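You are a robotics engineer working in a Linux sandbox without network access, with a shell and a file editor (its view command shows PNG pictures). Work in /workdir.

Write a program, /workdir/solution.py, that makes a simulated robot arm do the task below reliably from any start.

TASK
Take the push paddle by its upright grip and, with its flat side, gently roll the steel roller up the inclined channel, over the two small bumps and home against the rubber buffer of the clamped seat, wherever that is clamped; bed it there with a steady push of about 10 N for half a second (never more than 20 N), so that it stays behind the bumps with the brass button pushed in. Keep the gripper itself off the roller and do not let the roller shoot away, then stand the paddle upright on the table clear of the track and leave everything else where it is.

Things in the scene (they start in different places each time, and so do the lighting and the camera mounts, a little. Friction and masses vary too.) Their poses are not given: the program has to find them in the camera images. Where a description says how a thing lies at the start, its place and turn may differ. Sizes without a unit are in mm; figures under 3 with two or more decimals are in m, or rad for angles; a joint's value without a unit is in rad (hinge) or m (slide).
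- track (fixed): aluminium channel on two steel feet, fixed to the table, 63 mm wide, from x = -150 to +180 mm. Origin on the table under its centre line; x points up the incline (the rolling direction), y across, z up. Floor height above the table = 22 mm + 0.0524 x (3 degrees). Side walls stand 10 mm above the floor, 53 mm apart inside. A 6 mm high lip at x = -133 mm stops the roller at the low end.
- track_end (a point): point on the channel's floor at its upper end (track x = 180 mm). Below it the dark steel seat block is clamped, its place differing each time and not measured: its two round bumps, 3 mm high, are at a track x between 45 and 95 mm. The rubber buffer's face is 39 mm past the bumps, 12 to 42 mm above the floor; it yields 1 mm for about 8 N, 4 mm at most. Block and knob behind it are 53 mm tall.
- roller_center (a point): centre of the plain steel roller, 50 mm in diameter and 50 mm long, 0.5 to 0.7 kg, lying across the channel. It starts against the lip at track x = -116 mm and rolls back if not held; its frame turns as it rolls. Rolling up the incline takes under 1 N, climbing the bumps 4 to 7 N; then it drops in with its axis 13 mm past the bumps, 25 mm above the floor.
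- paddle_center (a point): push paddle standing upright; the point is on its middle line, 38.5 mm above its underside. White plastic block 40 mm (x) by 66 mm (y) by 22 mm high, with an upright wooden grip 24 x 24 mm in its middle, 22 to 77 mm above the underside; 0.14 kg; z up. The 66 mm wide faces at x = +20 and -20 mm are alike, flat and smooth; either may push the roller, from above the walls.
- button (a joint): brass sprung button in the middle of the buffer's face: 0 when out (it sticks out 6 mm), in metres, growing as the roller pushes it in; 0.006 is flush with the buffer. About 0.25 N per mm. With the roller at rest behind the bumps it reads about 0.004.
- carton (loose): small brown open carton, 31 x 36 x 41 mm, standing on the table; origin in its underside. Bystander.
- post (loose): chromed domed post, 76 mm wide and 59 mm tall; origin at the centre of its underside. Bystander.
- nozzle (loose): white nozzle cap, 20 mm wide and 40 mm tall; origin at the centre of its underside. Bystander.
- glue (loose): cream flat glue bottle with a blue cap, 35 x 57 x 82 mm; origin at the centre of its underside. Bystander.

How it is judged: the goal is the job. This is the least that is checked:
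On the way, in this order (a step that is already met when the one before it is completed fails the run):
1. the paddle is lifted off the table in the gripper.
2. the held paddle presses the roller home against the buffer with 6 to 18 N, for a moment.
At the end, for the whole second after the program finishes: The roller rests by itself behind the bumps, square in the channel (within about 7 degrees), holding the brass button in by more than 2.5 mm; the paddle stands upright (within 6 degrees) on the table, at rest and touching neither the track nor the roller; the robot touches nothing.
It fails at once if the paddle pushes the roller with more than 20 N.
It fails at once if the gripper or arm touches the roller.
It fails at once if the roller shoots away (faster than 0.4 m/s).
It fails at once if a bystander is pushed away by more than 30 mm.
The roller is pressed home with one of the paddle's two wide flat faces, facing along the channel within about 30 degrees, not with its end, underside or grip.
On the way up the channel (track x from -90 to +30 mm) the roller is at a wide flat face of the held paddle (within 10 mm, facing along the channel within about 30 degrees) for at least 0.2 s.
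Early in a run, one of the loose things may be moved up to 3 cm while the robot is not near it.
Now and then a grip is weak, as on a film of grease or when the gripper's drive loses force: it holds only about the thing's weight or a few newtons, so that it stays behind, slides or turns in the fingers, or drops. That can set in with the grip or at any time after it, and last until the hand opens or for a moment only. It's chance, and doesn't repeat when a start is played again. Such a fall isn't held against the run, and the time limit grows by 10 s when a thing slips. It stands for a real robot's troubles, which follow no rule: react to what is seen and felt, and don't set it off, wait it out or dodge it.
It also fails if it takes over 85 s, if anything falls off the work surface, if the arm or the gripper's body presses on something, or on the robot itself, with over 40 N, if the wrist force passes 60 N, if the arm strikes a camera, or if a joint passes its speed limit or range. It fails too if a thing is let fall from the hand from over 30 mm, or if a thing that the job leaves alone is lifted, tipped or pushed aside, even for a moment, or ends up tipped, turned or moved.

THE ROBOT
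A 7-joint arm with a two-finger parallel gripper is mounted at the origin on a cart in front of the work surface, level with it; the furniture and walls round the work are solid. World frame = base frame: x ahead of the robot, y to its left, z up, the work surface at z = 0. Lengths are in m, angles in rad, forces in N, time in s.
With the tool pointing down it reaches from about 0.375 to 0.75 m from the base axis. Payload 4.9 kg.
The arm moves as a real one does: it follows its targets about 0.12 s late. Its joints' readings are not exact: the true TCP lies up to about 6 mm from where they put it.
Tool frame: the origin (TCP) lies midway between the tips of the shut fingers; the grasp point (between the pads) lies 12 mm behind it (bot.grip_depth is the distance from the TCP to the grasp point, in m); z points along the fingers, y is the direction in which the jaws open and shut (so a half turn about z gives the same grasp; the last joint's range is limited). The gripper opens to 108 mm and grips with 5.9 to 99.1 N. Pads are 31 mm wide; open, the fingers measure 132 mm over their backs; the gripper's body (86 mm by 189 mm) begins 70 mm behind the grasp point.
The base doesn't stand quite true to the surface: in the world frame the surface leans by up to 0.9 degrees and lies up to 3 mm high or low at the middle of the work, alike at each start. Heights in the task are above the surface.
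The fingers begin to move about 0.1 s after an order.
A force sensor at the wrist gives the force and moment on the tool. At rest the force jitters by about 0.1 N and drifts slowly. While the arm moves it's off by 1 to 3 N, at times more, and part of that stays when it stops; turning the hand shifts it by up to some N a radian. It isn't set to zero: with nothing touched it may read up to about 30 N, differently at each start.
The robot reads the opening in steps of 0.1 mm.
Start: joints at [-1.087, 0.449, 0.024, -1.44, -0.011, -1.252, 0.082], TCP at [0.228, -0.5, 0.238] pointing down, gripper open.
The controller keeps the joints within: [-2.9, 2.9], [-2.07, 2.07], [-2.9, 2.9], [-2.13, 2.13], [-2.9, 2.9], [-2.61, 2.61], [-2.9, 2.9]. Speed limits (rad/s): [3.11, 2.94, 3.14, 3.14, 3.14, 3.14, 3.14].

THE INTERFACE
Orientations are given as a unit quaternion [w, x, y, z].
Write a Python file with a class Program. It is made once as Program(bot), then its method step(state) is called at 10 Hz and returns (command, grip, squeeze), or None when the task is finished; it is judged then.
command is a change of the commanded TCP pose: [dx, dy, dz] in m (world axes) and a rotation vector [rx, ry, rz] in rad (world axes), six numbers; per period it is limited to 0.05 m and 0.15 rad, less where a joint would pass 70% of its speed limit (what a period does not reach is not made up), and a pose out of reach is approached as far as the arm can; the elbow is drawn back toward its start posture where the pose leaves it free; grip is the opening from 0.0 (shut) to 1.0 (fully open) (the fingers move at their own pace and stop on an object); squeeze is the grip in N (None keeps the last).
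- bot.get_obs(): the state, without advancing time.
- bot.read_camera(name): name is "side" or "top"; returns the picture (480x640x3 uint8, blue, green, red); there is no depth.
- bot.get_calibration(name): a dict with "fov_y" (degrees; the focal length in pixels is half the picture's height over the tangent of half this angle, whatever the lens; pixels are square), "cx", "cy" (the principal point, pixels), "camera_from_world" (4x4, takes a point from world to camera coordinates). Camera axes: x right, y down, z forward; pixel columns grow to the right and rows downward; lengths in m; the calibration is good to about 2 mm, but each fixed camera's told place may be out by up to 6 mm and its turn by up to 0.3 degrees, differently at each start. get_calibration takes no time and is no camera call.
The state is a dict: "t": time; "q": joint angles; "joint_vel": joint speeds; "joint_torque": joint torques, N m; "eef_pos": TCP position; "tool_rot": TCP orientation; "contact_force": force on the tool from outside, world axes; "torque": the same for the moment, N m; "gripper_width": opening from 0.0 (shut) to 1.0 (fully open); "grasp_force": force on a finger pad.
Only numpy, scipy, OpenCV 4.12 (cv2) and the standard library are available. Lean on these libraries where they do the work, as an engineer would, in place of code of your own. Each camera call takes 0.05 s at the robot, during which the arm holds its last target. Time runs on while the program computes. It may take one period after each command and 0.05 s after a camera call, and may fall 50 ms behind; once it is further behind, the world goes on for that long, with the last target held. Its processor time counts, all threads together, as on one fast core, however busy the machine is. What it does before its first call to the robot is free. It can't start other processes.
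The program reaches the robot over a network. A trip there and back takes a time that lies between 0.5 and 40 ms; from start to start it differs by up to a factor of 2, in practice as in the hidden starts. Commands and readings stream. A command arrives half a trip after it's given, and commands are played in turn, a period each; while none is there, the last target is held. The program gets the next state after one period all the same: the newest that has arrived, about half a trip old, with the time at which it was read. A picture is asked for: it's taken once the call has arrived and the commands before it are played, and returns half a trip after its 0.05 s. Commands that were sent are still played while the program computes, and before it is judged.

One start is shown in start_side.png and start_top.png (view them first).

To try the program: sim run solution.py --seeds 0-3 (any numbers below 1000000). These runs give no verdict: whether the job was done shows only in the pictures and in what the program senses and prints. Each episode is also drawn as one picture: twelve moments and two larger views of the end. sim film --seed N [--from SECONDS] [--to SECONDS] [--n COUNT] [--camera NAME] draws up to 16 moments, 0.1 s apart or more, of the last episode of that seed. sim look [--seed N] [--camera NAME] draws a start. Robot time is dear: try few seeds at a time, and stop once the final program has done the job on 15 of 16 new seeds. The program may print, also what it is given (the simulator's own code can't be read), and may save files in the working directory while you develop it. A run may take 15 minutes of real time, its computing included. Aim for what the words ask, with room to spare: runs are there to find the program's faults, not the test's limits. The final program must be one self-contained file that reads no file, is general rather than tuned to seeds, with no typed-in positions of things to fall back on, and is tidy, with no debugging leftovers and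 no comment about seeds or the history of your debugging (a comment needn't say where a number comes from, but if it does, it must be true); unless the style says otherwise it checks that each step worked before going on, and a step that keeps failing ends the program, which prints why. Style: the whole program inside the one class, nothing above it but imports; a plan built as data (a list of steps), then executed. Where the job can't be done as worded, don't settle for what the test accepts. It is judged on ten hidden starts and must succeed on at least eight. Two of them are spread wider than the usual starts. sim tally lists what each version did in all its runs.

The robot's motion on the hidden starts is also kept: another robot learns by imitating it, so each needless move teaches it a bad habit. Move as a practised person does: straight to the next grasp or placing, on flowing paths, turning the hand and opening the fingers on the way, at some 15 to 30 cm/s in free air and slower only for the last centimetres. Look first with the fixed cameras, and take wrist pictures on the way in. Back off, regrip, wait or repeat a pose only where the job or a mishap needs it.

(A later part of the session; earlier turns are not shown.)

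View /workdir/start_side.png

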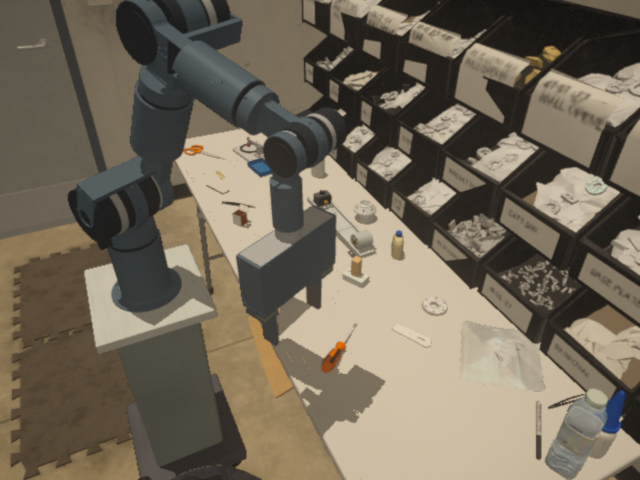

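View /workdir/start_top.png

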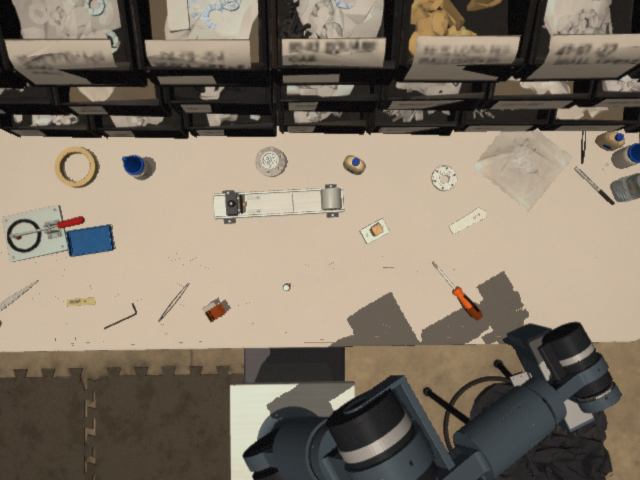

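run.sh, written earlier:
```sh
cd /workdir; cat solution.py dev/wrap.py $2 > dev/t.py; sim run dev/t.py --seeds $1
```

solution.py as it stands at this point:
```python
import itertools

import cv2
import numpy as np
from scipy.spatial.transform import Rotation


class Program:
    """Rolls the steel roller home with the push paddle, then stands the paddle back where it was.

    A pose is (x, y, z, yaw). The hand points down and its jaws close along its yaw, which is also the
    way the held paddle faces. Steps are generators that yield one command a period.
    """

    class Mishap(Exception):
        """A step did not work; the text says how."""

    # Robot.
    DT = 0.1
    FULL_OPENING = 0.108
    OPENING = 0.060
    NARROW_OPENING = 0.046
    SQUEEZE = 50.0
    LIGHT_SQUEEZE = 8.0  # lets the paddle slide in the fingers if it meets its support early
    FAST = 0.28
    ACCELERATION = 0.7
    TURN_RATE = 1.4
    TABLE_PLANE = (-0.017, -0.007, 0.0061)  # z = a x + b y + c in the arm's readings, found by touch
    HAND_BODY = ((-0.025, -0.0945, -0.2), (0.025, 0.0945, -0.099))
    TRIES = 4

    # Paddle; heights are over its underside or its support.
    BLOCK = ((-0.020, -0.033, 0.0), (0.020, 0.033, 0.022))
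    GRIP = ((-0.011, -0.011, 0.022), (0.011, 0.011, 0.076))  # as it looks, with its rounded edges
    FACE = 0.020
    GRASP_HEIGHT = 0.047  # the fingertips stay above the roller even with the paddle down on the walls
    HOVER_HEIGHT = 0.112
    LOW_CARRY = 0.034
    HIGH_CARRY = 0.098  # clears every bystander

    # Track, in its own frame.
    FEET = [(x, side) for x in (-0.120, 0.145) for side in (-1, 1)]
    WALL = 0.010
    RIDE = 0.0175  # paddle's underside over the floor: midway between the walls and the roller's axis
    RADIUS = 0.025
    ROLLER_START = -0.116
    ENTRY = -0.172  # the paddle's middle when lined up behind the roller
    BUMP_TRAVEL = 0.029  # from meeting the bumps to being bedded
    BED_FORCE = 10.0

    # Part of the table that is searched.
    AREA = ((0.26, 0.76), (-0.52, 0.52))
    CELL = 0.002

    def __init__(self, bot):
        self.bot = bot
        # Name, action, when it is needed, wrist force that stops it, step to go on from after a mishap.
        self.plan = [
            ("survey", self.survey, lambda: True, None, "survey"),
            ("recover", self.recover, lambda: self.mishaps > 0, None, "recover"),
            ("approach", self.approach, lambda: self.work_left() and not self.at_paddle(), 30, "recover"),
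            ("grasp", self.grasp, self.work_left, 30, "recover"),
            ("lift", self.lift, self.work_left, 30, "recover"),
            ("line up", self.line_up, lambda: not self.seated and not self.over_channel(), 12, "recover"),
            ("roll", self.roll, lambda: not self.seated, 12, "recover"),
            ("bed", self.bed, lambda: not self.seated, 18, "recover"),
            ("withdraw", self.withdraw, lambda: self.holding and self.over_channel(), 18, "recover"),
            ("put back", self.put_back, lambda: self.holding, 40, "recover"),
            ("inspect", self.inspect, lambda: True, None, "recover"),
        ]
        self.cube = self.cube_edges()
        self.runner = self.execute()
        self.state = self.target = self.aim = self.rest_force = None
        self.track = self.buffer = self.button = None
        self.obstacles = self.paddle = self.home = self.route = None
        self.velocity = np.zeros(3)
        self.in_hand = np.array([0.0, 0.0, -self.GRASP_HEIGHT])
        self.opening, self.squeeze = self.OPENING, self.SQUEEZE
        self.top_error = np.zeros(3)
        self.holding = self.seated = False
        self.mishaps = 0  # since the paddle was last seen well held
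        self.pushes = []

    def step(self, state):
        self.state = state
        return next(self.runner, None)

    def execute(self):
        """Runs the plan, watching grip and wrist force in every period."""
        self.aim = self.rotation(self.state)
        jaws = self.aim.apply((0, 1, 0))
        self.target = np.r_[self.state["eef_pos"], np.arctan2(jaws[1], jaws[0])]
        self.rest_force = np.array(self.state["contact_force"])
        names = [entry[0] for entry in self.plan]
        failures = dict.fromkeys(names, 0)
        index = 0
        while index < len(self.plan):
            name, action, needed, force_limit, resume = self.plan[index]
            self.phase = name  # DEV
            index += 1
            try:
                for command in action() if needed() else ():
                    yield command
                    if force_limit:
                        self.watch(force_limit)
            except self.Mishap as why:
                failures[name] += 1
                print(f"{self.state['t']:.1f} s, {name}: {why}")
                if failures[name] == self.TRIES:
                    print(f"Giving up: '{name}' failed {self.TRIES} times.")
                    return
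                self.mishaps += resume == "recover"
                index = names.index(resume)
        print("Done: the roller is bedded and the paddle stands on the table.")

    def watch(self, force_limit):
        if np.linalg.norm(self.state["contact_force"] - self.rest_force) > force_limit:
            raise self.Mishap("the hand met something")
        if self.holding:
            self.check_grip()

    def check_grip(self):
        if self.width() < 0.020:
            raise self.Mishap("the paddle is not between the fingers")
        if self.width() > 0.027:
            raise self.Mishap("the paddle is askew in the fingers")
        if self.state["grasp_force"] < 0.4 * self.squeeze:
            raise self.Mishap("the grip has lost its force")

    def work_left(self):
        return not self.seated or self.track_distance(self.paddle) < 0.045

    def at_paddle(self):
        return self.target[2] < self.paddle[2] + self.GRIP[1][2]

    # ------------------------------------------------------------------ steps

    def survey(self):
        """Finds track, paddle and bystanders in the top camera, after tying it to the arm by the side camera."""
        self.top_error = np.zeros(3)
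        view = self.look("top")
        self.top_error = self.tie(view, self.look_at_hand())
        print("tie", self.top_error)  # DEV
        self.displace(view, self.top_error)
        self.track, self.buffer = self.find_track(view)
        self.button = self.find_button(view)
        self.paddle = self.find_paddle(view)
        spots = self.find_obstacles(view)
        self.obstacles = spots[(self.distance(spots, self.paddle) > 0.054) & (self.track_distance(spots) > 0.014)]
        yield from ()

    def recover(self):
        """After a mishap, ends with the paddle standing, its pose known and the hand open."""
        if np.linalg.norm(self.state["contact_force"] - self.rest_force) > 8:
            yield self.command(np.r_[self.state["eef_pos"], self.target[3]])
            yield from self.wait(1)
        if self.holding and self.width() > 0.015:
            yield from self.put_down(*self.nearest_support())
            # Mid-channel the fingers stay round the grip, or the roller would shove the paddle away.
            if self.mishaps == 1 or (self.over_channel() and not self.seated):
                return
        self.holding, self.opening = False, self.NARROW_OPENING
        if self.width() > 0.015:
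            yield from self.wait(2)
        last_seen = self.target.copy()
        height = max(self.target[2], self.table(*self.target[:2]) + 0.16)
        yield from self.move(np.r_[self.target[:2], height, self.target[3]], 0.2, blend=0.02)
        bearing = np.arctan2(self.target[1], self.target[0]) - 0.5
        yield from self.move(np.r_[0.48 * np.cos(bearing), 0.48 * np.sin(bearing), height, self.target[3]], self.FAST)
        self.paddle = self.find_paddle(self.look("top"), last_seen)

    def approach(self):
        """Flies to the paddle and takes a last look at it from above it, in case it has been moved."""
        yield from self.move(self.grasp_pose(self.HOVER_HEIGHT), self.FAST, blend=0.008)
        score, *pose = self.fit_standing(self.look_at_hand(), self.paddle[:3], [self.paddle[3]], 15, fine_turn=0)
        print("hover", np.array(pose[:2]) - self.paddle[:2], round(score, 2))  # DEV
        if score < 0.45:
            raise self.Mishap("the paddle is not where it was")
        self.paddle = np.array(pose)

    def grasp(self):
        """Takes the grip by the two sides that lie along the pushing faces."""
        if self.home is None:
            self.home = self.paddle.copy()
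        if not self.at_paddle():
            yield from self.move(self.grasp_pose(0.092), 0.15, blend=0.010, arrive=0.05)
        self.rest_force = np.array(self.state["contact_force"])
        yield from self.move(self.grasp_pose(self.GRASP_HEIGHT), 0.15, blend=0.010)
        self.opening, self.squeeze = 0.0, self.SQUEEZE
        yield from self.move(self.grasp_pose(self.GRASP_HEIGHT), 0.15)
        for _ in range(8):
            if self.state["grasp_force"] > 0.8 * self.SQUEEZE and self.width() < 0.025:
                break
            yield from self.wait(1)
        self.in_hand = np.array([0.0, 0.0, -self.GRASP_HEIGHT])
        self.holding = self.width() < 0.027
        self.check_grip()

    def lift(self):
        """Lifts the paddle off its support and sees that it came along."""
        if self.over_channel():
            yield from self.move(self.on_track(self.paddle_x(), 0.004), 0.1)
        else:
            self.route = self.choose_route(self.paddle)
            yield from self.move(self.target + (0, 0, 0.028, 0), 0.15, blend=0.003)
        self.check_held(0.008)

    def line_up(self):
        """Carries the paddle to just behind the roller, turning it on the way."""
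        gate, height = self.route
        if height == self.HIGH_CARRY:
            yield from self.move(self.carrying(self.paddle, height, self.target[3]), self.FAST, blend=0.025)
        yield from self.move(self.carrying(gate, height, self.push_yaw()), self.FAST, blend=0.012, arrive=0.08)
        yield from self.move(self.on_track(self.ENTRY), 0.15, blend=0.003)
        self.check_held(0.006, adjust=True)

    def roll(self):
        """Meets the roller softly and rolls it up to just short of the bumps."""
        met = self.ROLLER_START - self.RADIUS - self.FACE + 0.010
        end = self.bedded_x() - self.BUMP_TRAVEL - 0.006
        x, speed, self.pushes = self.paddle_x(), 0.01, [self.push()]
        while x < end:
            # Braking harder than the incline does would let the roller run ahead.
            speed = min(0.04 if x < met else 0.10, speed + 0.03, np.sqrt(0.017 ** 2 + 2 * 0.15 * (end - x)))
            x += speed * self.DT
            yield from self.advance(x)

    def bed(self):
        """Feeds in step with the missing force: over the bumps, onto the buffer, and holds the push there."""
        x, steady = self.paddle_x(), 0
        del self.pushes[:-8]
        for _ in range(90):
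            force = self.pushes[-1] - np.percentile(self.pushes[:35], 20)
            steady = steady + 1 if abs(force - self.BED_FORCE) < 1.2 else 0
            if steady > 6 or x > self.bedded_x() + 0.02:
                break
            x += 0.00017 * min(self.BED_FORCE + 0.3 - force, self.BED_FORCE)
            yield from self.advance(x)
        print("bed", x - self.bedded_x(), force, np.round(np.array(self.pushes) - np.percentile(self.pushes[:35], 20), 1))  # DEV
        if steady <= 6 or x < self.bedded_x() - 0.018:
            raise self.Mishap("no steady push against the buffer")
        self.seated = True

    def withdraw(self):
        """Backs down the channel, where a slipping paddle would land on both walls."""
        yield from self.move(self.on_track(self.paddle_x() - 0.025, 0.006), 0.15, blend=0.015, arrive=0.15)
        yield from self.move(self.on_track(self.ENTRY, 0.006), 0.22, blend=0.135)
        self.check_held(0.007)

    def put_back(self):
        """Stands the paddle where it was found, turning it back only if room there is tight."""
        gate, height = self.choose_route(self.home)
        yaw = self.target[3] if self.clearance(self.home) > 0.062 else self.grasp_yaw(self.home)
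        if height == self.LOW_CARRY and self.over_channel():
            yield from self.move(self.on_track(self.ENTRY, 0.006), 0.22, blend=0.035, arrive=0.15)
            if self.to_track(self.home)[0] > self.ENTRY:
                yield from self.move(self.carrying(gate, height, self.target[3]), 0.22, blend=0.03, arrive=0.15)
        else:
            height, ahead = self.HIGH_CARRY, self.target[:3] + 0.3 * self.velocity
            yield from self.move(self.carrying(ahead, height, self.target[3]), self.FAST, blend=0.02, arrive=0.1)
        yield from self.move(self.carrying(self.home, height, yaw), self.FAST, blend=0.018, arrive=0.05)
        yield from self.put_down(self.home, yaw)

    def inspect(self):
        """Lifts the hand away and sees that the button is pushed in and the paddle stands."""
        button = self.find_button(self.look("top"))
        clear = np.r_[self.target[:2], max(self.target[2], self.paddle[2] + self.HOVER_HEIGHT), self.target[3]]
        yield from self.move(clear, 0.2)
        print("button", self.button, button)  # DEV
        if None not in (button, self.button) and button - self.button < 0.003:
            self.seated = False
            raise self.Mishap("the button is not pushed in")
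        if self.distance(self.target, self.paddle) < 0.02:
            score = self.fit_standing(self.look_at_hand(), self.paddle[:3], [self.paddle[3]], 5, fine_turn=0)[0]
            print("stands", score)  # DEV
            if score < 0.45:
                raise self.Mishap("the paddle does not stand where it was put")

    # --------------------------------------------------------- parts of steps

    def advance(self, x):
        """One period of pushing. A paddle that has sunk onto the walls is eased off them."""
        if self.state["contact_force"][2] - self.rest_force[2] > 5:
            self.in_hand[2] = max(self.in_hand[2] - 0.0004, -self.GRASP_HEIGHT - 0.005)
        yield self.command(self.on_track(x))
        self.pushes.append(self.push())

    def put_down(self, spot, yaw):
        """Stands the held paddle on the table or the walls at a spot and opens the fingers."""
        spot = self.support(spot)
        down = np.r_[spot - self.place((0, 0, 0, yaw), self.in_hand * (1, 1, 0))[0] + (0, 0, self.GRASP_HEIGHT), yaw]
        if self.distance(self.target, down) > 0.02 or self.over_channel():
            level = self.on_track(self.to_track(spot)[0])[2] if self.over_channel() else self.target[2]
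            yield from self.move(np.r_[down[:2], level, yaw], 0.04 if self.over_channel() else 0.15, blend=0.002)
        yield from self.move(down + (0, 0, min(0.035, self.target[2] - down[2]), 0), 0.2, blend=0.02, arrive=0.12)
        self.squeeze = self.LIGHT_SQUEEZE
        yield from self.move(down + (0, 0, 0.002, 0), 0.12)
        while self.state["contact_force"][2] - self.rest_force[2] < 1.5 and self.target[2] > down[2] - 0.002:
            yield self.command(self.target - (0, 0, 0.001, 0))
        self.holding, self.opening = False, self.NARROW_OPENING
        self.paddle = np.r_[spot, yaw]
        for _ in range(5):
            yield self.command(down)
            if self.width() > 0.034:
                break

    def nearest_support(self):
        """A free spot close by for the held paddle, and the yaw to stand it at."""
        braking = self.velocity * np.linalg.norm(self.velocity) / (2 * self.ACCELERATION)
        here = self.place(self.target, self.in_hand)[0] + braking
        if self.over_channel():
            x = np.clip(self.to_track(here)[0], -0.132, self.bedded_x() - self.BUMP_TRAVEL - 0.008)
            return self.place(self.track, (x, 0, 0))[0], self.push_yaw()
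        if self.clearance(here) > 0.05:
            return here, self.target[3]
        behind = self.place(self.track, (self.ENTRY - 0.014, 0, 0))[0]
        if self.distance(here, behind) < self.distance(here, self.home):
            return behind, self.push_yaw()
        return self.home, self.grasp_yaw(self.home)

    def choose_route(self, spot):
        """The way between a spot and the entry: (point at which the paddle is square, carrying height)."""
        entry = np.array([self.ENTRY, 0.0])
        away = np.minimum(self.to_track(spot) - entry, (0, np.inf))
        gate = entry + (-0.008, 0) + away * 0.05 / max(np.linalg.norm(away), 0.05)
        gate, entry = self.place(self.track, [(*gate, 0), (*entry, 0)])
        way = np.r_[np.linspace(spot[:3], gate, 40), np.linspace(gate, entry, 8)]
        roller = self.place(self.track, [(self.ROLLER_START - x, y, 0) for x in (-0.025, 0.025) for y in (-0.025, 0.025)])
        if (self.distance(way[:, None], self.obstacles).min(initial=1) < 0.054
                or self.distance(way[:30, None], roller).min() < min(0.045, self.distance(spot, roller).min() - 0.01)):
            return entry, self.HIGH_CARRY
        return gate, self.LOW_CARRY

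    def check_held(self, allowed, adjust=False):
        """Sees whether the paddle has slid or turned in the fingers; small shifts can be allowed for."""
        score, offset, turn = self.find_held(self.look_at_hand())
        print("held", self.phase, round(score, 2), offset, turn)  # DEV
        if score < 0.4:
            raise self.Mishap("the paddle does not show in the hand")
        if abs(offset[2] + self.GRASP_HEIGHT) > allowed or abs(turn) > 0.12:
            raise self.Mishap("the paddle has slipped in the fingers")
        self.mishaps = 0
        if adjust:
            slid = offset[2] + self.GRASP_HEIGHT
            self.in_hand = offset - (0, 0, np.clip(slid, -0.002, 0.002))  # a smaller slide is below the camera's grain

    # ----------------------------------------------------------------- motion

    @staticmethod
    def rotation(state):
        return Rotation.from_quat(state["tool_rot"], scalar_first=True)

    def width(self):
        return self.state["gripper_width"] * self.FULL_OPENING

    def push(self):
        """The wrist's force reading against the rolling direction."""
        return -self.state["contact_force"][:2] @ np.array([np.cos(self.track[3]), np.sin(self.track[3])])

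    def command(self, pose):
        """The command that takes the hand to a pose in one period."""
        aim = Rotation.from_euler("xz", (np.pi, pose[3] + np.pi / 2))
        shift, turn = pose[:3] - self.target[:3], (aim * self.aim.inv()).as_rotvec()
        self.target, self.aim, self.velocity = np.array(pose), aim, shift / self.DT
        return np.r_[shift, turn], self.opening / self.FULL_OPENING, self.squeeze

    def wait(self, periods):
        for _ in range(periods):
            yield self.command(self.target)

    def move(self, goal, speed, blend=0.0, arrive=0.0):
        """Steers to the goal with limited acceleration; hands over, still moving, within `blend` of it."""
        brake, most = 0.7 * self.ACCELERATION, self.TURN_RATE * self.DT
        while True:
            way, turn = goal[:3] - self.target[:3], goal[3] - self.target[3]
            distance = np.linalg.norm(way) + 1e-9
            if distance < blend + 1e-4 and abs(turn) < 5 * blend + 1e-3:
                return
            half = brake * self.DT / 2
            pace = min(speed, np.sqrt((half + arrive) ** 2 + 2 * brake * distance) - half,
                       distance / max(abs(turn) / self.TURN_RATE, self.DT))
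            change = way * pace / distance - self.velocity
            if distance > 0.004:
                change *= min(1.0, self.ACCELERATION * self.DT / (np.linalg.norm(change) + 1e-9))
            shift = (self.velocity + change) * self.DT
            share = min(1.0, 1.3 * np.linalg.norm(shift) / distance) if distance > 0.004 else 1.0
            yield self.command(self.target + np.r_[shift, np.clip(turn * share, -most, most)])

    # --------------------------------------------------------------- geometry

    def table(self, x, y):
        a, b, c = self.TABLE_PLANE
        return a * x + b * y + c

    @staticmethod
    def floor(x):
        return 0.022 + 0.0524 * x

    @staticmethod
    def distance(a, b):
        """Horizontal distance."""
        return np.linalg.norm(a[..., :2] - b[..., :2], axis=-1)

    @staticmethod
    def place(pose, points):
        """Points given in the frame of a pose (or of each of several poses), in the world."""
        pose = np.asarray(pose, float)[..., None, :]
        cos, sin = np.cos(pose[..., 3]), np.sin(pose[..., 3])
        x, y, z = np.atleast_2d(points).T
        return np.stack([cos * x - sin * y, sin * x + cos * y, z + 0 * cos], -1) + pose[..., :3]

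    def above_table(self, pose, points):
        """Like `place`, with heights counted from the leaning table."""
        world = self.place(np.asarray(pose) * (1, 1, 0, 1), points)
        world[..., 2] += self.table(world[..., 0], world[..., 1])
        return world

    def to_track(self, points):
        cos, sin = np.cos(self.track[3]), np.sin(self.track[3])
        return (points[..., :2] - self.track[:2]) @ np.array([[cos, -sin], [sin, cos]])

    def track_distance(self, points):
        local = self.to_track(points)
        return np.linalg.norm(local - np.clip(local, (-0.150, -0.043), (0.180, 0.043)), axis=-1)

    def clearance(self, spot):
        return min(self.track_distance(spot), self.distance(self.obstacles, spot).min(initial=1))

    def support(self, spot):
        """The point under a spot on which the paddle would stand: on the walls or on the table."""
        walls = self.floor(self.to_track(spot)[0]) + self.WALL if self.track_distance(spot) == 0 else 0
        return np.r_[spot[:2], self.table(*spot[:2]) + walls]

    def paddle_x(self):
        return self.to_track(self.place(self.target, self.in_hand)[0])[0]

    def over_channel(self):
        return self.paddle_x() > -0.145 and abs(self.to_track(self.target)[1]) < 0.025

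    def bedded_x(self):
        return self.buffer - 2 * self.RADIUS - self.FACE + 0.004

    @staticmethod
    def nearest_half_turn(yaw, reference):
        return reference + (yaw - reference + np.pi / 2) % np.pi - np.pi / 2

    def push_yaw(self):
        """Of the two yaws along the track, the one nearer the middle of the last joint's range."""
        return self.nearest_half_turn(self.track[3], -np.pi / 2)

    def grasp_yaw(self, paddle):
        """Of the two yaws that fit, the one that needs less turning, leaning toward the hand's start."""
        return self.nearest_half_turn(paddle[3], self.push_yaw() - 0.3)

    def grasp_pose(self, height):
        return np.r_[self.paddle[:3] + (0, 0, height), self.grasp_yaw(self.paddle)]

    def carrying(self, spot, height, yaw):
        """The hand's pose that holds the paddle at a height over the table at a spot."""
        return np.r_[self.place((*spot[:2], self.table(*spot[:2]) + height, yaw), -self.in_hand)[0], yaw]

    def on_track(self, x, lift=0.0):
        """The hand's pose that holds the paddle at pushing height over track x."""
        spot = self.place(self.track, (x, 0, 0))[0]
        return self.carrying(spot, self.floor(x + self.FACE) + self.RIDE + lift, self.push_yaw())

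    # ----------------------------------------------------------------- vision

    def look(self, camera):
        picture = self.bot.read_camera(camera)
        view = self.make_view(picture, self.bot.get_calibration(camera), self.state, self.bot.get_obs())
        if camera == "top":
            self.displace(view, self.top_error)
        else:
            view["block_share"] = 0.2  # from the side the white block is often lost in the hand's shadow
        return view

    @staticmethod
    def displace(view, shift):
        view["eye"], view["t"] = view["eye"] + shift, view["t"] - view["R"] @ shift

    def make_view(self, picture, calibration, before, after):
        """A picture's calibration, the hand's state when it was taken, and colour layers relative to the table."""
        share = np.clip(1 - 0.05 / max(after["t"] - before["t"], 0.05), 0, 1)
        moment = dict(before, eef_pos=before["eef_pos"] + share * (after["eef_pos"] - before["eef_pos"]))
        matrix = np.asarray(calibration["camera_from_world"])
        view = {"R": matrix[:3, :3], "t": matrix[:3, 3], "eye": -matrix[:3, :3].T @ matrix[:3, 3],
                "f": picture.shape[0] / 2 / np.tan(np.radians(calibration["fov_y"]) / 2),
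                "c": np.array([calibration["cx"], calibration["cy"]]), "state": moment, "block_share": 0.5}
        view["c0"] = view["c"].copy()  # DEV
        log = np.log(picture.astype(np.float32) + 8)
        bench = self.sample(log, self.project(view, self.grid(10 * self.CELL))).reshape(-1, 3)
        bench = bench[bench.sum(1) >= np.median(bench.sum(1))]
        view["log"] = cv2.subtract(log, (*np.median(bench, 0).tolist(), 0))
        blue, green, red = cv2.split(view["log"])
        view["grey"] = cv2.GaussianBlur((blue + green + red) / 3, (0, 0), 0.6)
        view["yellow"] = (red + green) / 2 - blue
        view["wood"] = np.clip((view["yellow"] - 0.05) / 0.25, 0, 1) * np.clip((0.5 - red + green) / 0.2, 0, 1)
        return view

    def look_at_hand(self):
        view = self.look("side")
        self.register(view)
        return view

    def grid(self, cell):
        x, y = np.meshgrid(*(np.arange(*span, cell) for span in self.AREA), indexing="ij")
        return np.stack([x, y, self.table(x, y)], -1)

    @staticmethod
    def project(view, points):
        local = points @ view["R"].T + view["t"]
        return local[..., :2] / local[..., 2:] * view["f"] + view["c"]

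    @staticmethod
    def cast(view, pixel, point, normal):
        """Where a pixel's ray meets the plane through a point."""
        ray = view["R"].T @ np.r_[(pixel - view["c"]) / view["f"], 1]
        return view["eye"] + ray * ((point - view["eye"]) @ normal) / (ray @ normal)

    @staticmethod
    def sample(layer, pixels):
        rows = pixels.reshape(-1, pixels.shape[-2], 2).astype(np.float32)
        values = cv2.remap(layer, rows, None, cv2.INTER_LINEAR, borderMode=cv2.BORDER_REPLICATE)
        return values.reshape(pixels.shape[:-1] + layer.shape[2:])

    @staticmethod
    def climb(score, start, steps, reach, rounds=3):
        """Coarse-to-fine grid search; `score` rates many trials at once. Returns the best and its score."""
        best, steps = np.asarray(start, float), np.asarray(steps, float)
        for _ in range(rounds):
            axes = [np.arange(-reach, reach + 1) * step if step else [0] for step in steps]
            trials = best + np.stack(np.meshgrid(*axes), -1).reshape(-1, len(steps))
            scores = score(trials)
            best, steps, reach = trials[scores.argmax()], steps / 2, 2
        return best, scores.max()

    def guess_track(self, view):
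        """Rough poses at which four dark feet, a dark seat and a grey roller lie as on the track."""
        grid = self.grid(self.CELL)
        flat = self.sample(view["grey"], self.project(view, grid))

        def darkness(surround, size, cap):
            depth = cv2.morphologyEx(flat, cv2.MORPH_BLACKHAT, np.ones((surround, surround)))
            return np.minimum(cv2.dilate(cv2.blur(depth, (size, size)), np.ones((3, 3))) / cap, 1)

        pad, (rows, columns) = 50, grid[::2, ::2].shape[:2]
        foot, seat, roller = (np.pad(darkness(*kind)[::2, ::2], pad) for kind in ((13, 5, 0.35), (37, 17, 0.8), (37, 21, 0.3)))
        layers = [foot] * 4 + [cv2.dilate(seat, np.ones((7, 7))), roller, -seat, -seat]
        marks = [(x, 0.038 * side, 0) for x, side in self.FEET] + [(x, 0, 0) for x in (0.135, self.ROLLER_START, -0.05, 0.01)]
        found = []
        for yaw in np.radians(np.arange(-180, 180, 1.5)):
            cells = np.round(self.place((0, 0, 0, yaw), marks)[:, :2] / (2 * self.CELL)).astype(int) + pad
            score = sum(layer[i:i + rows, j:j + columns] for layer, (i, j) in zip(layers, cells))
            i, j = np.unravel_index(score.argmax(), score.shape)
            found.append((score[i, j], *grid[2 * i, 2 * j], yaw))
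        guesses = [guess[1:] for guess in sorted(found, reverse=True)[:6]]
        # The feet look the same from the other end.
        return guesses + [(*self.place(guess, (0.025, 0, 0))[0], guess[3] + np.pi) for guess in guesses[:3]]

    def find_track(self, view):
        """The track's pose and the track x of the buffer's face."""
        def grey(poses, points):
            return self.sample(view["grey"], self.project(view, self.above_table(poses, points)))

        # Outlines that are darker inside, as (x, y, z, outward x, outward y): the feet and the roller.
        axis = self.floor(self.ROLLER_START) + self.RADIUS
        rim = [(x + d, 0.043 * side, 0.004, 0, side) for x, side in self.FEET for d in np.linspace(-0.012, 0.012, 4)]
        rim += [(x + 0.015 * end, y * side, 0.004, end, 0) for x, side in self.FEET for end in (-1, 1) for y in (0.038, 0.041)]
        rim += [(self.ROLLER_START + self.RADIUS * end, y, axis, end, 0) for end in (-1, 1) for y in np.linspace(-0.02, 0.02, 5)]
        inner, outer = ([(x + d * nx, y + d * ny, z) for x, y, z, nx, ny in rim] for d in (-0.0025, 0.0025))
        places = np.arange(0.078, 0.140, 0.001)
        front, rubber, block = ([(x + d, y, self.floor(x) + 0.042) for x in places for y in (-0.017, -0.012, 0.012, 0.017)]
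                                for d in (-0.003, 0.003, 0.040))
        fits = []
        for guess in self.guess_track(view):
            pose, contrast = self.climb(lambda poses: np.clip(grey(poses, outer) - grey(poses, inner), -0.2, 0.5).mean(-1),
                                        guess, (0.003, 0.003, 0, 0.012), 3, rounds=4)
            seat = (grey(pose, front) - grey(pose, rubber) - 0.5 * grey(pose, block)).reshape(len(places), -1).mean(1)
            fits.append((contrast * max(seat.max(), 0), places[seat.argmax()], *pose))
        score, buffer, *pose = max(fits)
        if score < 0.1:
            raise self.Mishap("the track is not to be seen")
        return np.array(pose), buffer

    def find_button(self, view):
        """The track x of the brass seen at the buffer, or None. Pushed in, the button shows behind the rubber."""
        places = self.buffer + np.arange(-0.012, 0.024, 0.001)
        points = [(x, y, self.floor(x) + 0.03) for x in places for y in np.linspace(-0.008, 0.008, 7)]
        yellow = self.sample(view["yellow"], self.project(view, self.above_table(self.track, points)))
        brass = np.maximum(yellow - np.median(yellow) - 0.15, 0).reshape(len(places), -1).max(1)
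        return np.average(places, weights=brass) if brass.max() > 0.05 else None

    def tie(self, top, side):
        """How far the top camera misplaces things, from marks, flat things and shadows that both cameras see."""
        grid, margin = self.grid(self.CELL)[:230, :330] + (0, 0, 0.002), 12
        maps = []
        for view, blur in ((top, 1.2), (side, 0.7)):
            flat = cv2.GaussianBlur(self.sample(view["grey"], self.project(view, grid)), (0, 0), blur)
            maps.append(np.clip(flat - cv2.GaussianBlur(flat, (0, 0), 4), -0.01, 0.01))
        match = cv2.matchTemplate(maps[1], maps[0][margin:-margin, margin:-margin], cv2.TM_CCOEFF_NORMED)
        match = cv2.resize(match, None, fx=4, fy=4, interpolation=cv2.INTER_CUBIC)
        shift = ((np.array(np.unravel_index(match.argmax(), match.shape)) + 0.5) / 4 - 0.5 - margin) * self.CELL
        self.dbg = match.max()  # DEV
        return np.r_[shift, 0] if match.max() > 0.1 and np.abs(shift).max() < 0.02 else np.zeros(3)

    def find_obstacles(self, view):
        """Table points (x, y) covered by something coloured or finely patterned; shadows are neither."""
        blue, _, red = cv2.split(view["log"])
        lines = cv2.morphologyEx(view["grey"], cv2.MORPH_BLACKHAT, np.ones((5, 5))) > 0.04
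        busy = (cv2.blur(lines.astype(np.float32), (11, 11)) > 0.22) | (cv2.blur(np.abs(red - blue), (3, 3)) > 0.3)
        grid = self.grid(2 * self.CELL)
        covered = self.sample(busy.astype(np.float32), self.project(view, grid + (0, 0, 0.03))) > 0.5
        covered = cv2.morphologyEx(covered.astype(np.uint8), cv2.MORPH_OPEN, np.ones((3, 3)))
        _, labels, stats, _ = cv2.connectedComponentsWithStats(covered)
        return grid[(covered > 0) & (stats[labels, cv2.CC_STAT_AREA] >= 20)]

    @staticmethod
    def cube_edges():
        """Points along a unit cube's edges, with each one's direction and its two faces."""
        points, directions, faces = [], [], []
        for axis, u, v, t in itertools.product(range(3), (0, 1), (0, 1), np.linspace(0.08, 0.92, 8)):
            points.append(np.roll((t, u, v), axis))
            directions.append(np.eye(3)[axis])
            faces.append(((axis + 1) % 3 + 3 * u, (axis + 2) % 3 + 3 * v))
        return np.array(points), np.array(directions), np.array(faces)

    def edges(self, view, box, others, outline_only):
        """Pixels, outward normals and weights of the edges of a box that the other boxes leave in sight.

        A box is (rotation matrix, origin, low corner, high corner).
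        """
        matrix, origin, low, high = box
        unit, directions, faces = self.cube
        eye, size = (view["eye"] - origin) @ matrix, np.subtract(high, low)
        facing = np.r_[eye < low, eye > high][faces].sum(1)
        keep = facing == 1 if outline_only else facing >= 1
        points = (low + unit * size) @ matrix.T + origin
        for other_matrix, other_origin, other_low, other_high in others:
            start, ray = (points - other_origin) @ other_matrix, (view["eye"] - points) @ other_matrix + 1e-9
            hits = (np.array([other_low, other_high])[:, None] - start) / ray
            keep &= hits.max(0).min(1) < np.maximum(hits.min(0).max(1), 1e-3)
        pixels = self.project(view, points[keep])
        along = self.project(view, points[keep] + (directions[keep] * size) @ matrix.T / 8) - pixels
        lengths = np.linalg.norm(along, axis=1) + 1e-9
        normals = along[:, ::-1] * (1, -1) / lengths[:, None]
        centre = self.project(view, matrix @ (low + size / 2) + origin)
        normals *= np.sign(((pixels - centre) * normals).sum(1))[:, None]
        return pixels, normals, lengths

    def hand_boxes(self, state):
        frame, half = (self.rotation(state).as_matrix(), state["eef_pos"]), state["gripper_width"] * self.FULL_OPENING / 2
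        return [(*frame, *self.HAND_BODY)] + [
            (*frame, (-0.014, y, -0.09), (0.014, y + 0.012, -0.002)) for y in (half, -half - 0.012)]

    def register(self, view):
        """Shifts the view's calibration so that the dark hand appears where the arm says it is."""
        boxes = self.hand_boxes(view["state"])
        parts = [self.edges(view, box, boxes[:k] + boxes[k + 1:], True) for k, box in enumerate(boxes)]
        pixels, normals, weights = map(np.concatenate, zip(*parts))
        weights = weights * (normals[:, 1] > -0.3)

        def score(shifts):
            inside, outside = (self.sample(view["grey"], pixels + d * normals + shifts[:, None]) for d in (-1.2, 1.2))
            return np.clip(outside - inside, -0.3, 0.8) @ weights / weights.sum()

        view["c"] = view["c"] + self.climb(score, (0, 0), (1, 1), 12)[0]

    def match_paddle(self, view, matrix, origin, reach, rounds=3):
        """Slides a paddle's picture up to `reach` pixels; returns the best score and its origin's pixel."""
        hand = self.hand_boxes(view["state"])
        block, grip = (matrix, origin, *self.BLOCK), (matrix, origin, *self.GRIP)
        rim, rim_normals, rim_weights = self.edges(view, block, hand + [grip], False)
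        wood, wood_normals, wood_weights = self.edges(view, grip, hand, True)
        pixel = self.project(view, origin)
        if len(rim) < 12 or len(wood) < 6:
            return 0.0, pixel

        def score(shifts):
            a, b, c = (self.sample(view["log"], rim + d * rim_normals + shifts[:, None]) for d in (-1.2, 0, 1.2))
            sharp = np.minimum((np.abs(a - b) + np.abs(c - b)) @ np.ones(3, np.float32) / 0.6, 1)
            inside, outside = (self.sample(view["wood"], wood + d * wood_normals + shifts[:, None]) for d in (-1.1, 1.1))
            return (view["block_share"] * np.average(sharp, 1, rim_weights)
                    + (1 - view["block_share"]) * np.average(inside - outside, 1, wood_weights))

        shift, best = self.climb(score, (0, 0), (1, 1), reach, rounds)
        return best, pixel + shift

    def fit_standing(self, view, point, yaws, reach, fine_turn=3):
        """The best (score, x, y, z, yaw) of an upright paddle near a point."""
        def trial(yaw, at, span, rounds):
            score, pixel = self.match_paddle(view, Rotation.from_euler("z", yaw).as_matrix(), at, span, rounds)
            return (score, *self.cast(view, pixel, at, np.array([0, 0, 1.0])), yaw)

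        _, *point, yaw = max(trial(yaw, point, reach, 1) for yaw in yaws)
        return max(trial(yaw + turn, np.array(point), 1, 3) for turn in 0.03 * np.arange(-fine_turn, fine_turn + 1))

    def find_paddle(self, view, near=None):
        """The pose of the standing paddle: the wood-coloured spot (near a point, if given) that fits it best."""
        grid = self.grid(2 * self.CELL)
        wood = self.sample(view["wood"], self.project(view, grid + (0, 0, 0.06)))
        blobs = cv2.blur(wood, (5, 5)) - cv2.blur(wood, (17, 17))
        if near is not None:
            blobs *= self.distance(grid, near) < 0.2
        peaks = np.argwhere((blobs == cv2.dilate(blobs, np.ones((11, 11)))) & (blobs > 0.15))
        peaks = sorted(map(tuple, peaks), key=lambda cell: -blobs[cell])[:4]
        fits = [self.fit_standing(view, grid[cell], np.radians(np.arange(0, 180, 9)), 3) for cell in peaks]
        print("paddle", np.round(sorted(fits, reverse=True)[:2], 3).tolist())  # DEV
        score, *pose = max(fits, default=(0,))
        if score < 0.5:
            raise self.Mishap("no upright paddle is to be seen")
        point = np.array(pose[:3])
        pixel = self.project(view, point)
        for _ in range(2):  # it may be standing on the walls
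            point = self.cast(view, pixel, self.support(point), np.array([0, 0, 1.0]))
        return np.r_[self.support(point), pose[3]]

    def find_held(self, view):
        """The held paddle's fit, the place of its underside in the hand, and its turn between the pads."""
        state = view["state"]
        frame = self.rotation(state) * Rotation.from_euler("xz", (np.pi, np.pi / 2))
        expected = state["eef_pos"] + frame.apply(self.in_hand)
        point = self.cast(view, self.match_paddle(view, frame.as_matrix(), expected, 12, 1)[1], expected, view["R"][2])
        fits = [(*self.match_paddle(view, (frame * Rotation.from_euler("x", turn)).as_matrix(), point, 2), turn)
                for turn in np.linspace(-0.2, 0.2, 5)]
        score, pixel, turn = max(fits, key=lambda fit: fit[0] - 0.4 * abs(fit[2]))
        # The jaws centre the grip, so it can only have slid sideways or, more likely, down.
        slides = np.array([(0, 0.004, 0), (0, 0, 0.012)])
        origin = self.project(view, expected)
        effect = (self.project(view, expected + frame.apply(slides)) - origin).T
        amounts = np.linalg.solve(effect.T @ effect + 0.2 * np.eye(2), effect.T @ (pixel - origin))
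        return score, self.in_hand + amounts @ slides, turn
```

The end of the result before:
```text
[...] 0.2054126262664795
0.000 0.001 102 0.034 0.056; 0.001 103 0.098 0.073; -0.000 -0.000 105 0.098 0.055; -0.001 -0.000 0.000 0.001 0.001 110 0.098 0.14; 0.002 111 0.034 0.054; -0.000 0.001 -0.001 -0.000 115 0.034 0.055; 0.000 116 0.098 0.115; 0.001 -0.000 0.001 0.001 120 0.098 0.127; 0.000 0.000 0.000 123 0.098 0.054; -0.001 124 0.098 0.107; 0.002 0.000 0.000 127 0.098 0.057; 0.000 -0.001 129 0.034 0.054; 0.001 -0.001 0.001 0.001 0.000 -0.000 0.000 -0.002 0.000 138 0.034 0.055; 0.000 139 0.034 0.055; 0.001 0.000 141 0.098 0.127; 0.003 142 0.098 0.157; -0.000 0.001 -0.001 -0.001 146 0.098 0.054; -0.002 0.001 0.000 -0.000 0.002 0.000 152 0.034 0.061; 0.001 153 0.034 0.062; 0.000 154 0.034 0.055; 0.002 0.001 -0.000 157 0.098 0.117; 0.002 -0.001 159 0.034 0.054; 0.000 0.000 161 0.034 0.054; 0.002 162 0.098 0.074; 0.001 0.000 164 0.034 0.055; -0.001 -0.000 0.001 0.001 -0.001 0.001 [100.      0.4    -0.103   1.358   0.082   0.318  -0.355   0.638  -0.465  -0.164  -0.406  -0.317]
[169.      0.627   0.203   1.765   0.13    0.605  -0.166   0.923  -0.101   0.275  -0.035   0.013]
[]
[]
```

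```bash
cd /workdir; sed -i 's/if score < 0.5:/if score < 0.56:/' solution.py; bash dev/run.sh 1,3,103,145,149,116 | grep -v 'paddle \[\|drawn\|printed'
```

```text
seed 1: ran (15.49 s, 0.21 s of it while the program computed)
  peaks (forces smoothed over 0.04 s; joint_speed as a share of its limit): {'wrist_N': 11.06, 'joint_speed': 0.35}
    tie [ 0.0043 -0.0047  0.    ]
    hover [-0.0032 -0.0031] 0.84
    held lift 0.81 [ 0.     -0.0009 -0.0466] 0.0
    held line up 0.81 [ 0.     -0.0016 -0.049 ] 0.0
    id 268150
    bed 0.0013853441560512311 10.261413816025156 [-0.1  0.6  0.6 -0.2 -0.4  0.7  0.4  0.   0.1  0.7  0.6  1.2  5.4  5.3  3.8  3.   2.6  1.9  0.9  0.9  0.3  0.   0.   0.2 -0.1 -0.4 -0.2 -0.   2.1  2.8  7.   9.3 10.4 10.7 10.8 10.6 10.3 10.3]
    held withdraw 0.79 [ 0.     -0.0016 -0.047 ] 0.0
    button 0.10764181582637997 0.11325330469247277
    stands 0.8009066496141907
    Done: the roller is bedded and the paddle stands on the table.
seed 3: ran (15.01 s, 0.18 s of it while the program computed)
  peaks (forces smoothed over 0.04 s; joint_speed as a share of its limit): {'wrist_N': 10.72, 'joint_speed': 0.37}
    tie [0.0008 0.0112 0.    ]
    hover [-0.0031 -0.0029] 0.81
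    held lift 0.78 [ 0.      0.0009 -0.0485] 0.0
    held line up 0.85 [ 0.     0.    -0.047] 0.0
    id 275882
    bed -0.0005492918036486272 10.040917515387806 [ 0.  -0.4  1.   0.4 -0.5 -0.5 -0.  -0.2  0.1  0.5  0.7  3.4  5.3  4.6  3.4  2.8  2.8  1.8  1.6  1.1  0.4  0.3  0.3  0.2 -0.1 -0.1  0.1  0.1  2.3  3.1  7.7  9.9 11.  10.5  9.9  9.5  9.5 10. ]
    held withdraw 0.82 [ 0.      0.0008 -0.0482] 0.0
    button 0.11749636086850401 0.12575792283335613
    stands 0.8388833222405911
    Done: the roller is bedded and the paddle stands on the table.
seed 103: ran (16.78 s, 0.21 s of it while the program computed)
  peaks (forces smoothed over 0.04 s; joint_speed as a share of its limit): {'wrist_N': 16.84, 'joint_speed': 0.23}
    tie [-0.0013 -0.0173  0.    ]
    hover [-0.015  -0.0043] 0.79
    held lift 0.79 [ 0.      0.     -0.0479] 0.0
    held line up 0.79 [ 0.      0.0024 -0.0463] 0.0
    id 355225
    bed 0.009822711688392306 9.619300499353328 [ 1.   0.6 -0.3  1.   1.1  0.3 -0.1 -0.   0.6  0.8  0.8  0.3  0.3  0.5  0.3  0.2  3.9  4.2  2.1  2.   1.4  0.9  1.   0.4 -0.4  0.  -0.1  0.1 -0.3 -0.2  0.1  1.9  2.5  5.9  7.8  9.1  9.7  9.8  9.7
      9.7  9.8  9.6]
    held withdraw 0.84 [ 0.     -0.0009 -0.0466] 0.0
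    button 0.11569075547392997 0.12285526782160595
    stands 0.780530405848954
    Done: the roller is bedded and the paddle stands on the table.
seed 145: ran (15.69 s, 0.26 s of it while the program computed)
  peaks (forces smoothed over 0.04 s; joint_speed as a share of its limit): {'wrist_N': 11.34, 'joint_speed': 0.5}
    tie [ 0.0067 -0.0033  0.    ]
    hover [-0.0038  0.0006] 0.57
    held lift 0.57 [ 0.     -0.0008 -0.0465] 0.0
    held line up 0.57 [ 0.      0.0007 -0.0489] 0.0
    id 579863
    bed 0.0008084456806675203 10.345365606830036 [ 0.7  0.8  0.2  1.1  0.2  0.7 -0.  -0.6 -0.1  0.2  0.9  0.4  3.5  5.   4.1  3.   2.5  2.4  1.6  0.6  0.4 -0.6  0.1 -0.3 -0.1  0.1 -0.2  0.   1.8  2.4  6.4  9.1 10.5 10.7 10.6 10.5 10.4 10.3]
    held withdraw 0.56 [ 0.     -0.0007 -0.0467] 0.0
    button 0.09352801531160469 0.10018460959964295
    stands 0.568817096120934
    Done: the roller is bedded and the paddle stands on the table.
seed 149: ran (15.83 s, 0.25 s of it while the program computed)
  peaks (forces smoothed over 0.04 s; joint_speed as a share of its limit): {'wrist_N': 14.04, 'joint_speed': 0.4}
    tie [0.0073 0.0023 0.    ]
    hover [-0.0029  0.0003] 0.78
    held lift 0.82 [ 0.    -0.    -0.047] 0.0
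    held line up 0.77 [ 0.      0.0023 -0.048 ] 0.0
    id 543335
    bed 0.00562024180300745 9.617344948464767 [ 0.7  0.2 -0.1  0.5  0.1  0.4  0.3 -0.1  0.1  0.7  0.3  0.5  2.8  4.4  3.   2.3  1.7  1.7  1.2  0.6  0.2 -0.1 -0.6 -0.1 -0.2 -0.3  0.   1.3  2.3  4.6  6.5  7.   7.6  7.8  8.6  8.7  9.   9.2  9.3
      9.4  9.7  9.4  9.6]
    held withdraw 0.72 [ 0.      0.0025 -0.0507] 0.0
    button 0.11582181411992465 0.12262361917155984
    stands 0.6993333994073156
    Done: the roller is bedded and the paddle stands on the table.
seed 116: ran (17.51 s, 0.28 s of it while the program computed)
  peaks (forces smoothed over 0.04 s; joint_speed as a share of its limit): {'wrist_N': 10.33, 'joint_speed': 0.2}
    tie [ 0.0073 -0.0033  0.    ]
    hover [-0.0054 -0.001 ] 0.78
    held lift 0.8 [ 0.      0.0019 -0.0481] 0.0
    held line up 0.82 [ 0.      0.0025 -0.0469] 0.0
    id 638547
    bed 0.0063547903669392974 9.951756130494962 [ 1.4  0.7  0.6  0.1  0.2  0.6  0.2 -0.3  0.   0.6  0.5  0.8  0.4  0.8  2.5  5.3  3.9  3.3  2.6  2.2  1.5  1.3  0.7  0.  -0.  -0.6 -0.2 -0.2 -0.6 -0.2  1.9  2.4  4.4  6.7  8.2  9.3  9.9 10.  10.
     10.  10.  10. ]
    held withdraw 0.78 [ 0.      0.0017 -0.0506] 0.0
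    button 0.09581242136773589 0.10296661502843091
    stands 0.7723763301482582
    Done: the roller is bedded and the paddle stands on the table.
6 run
```

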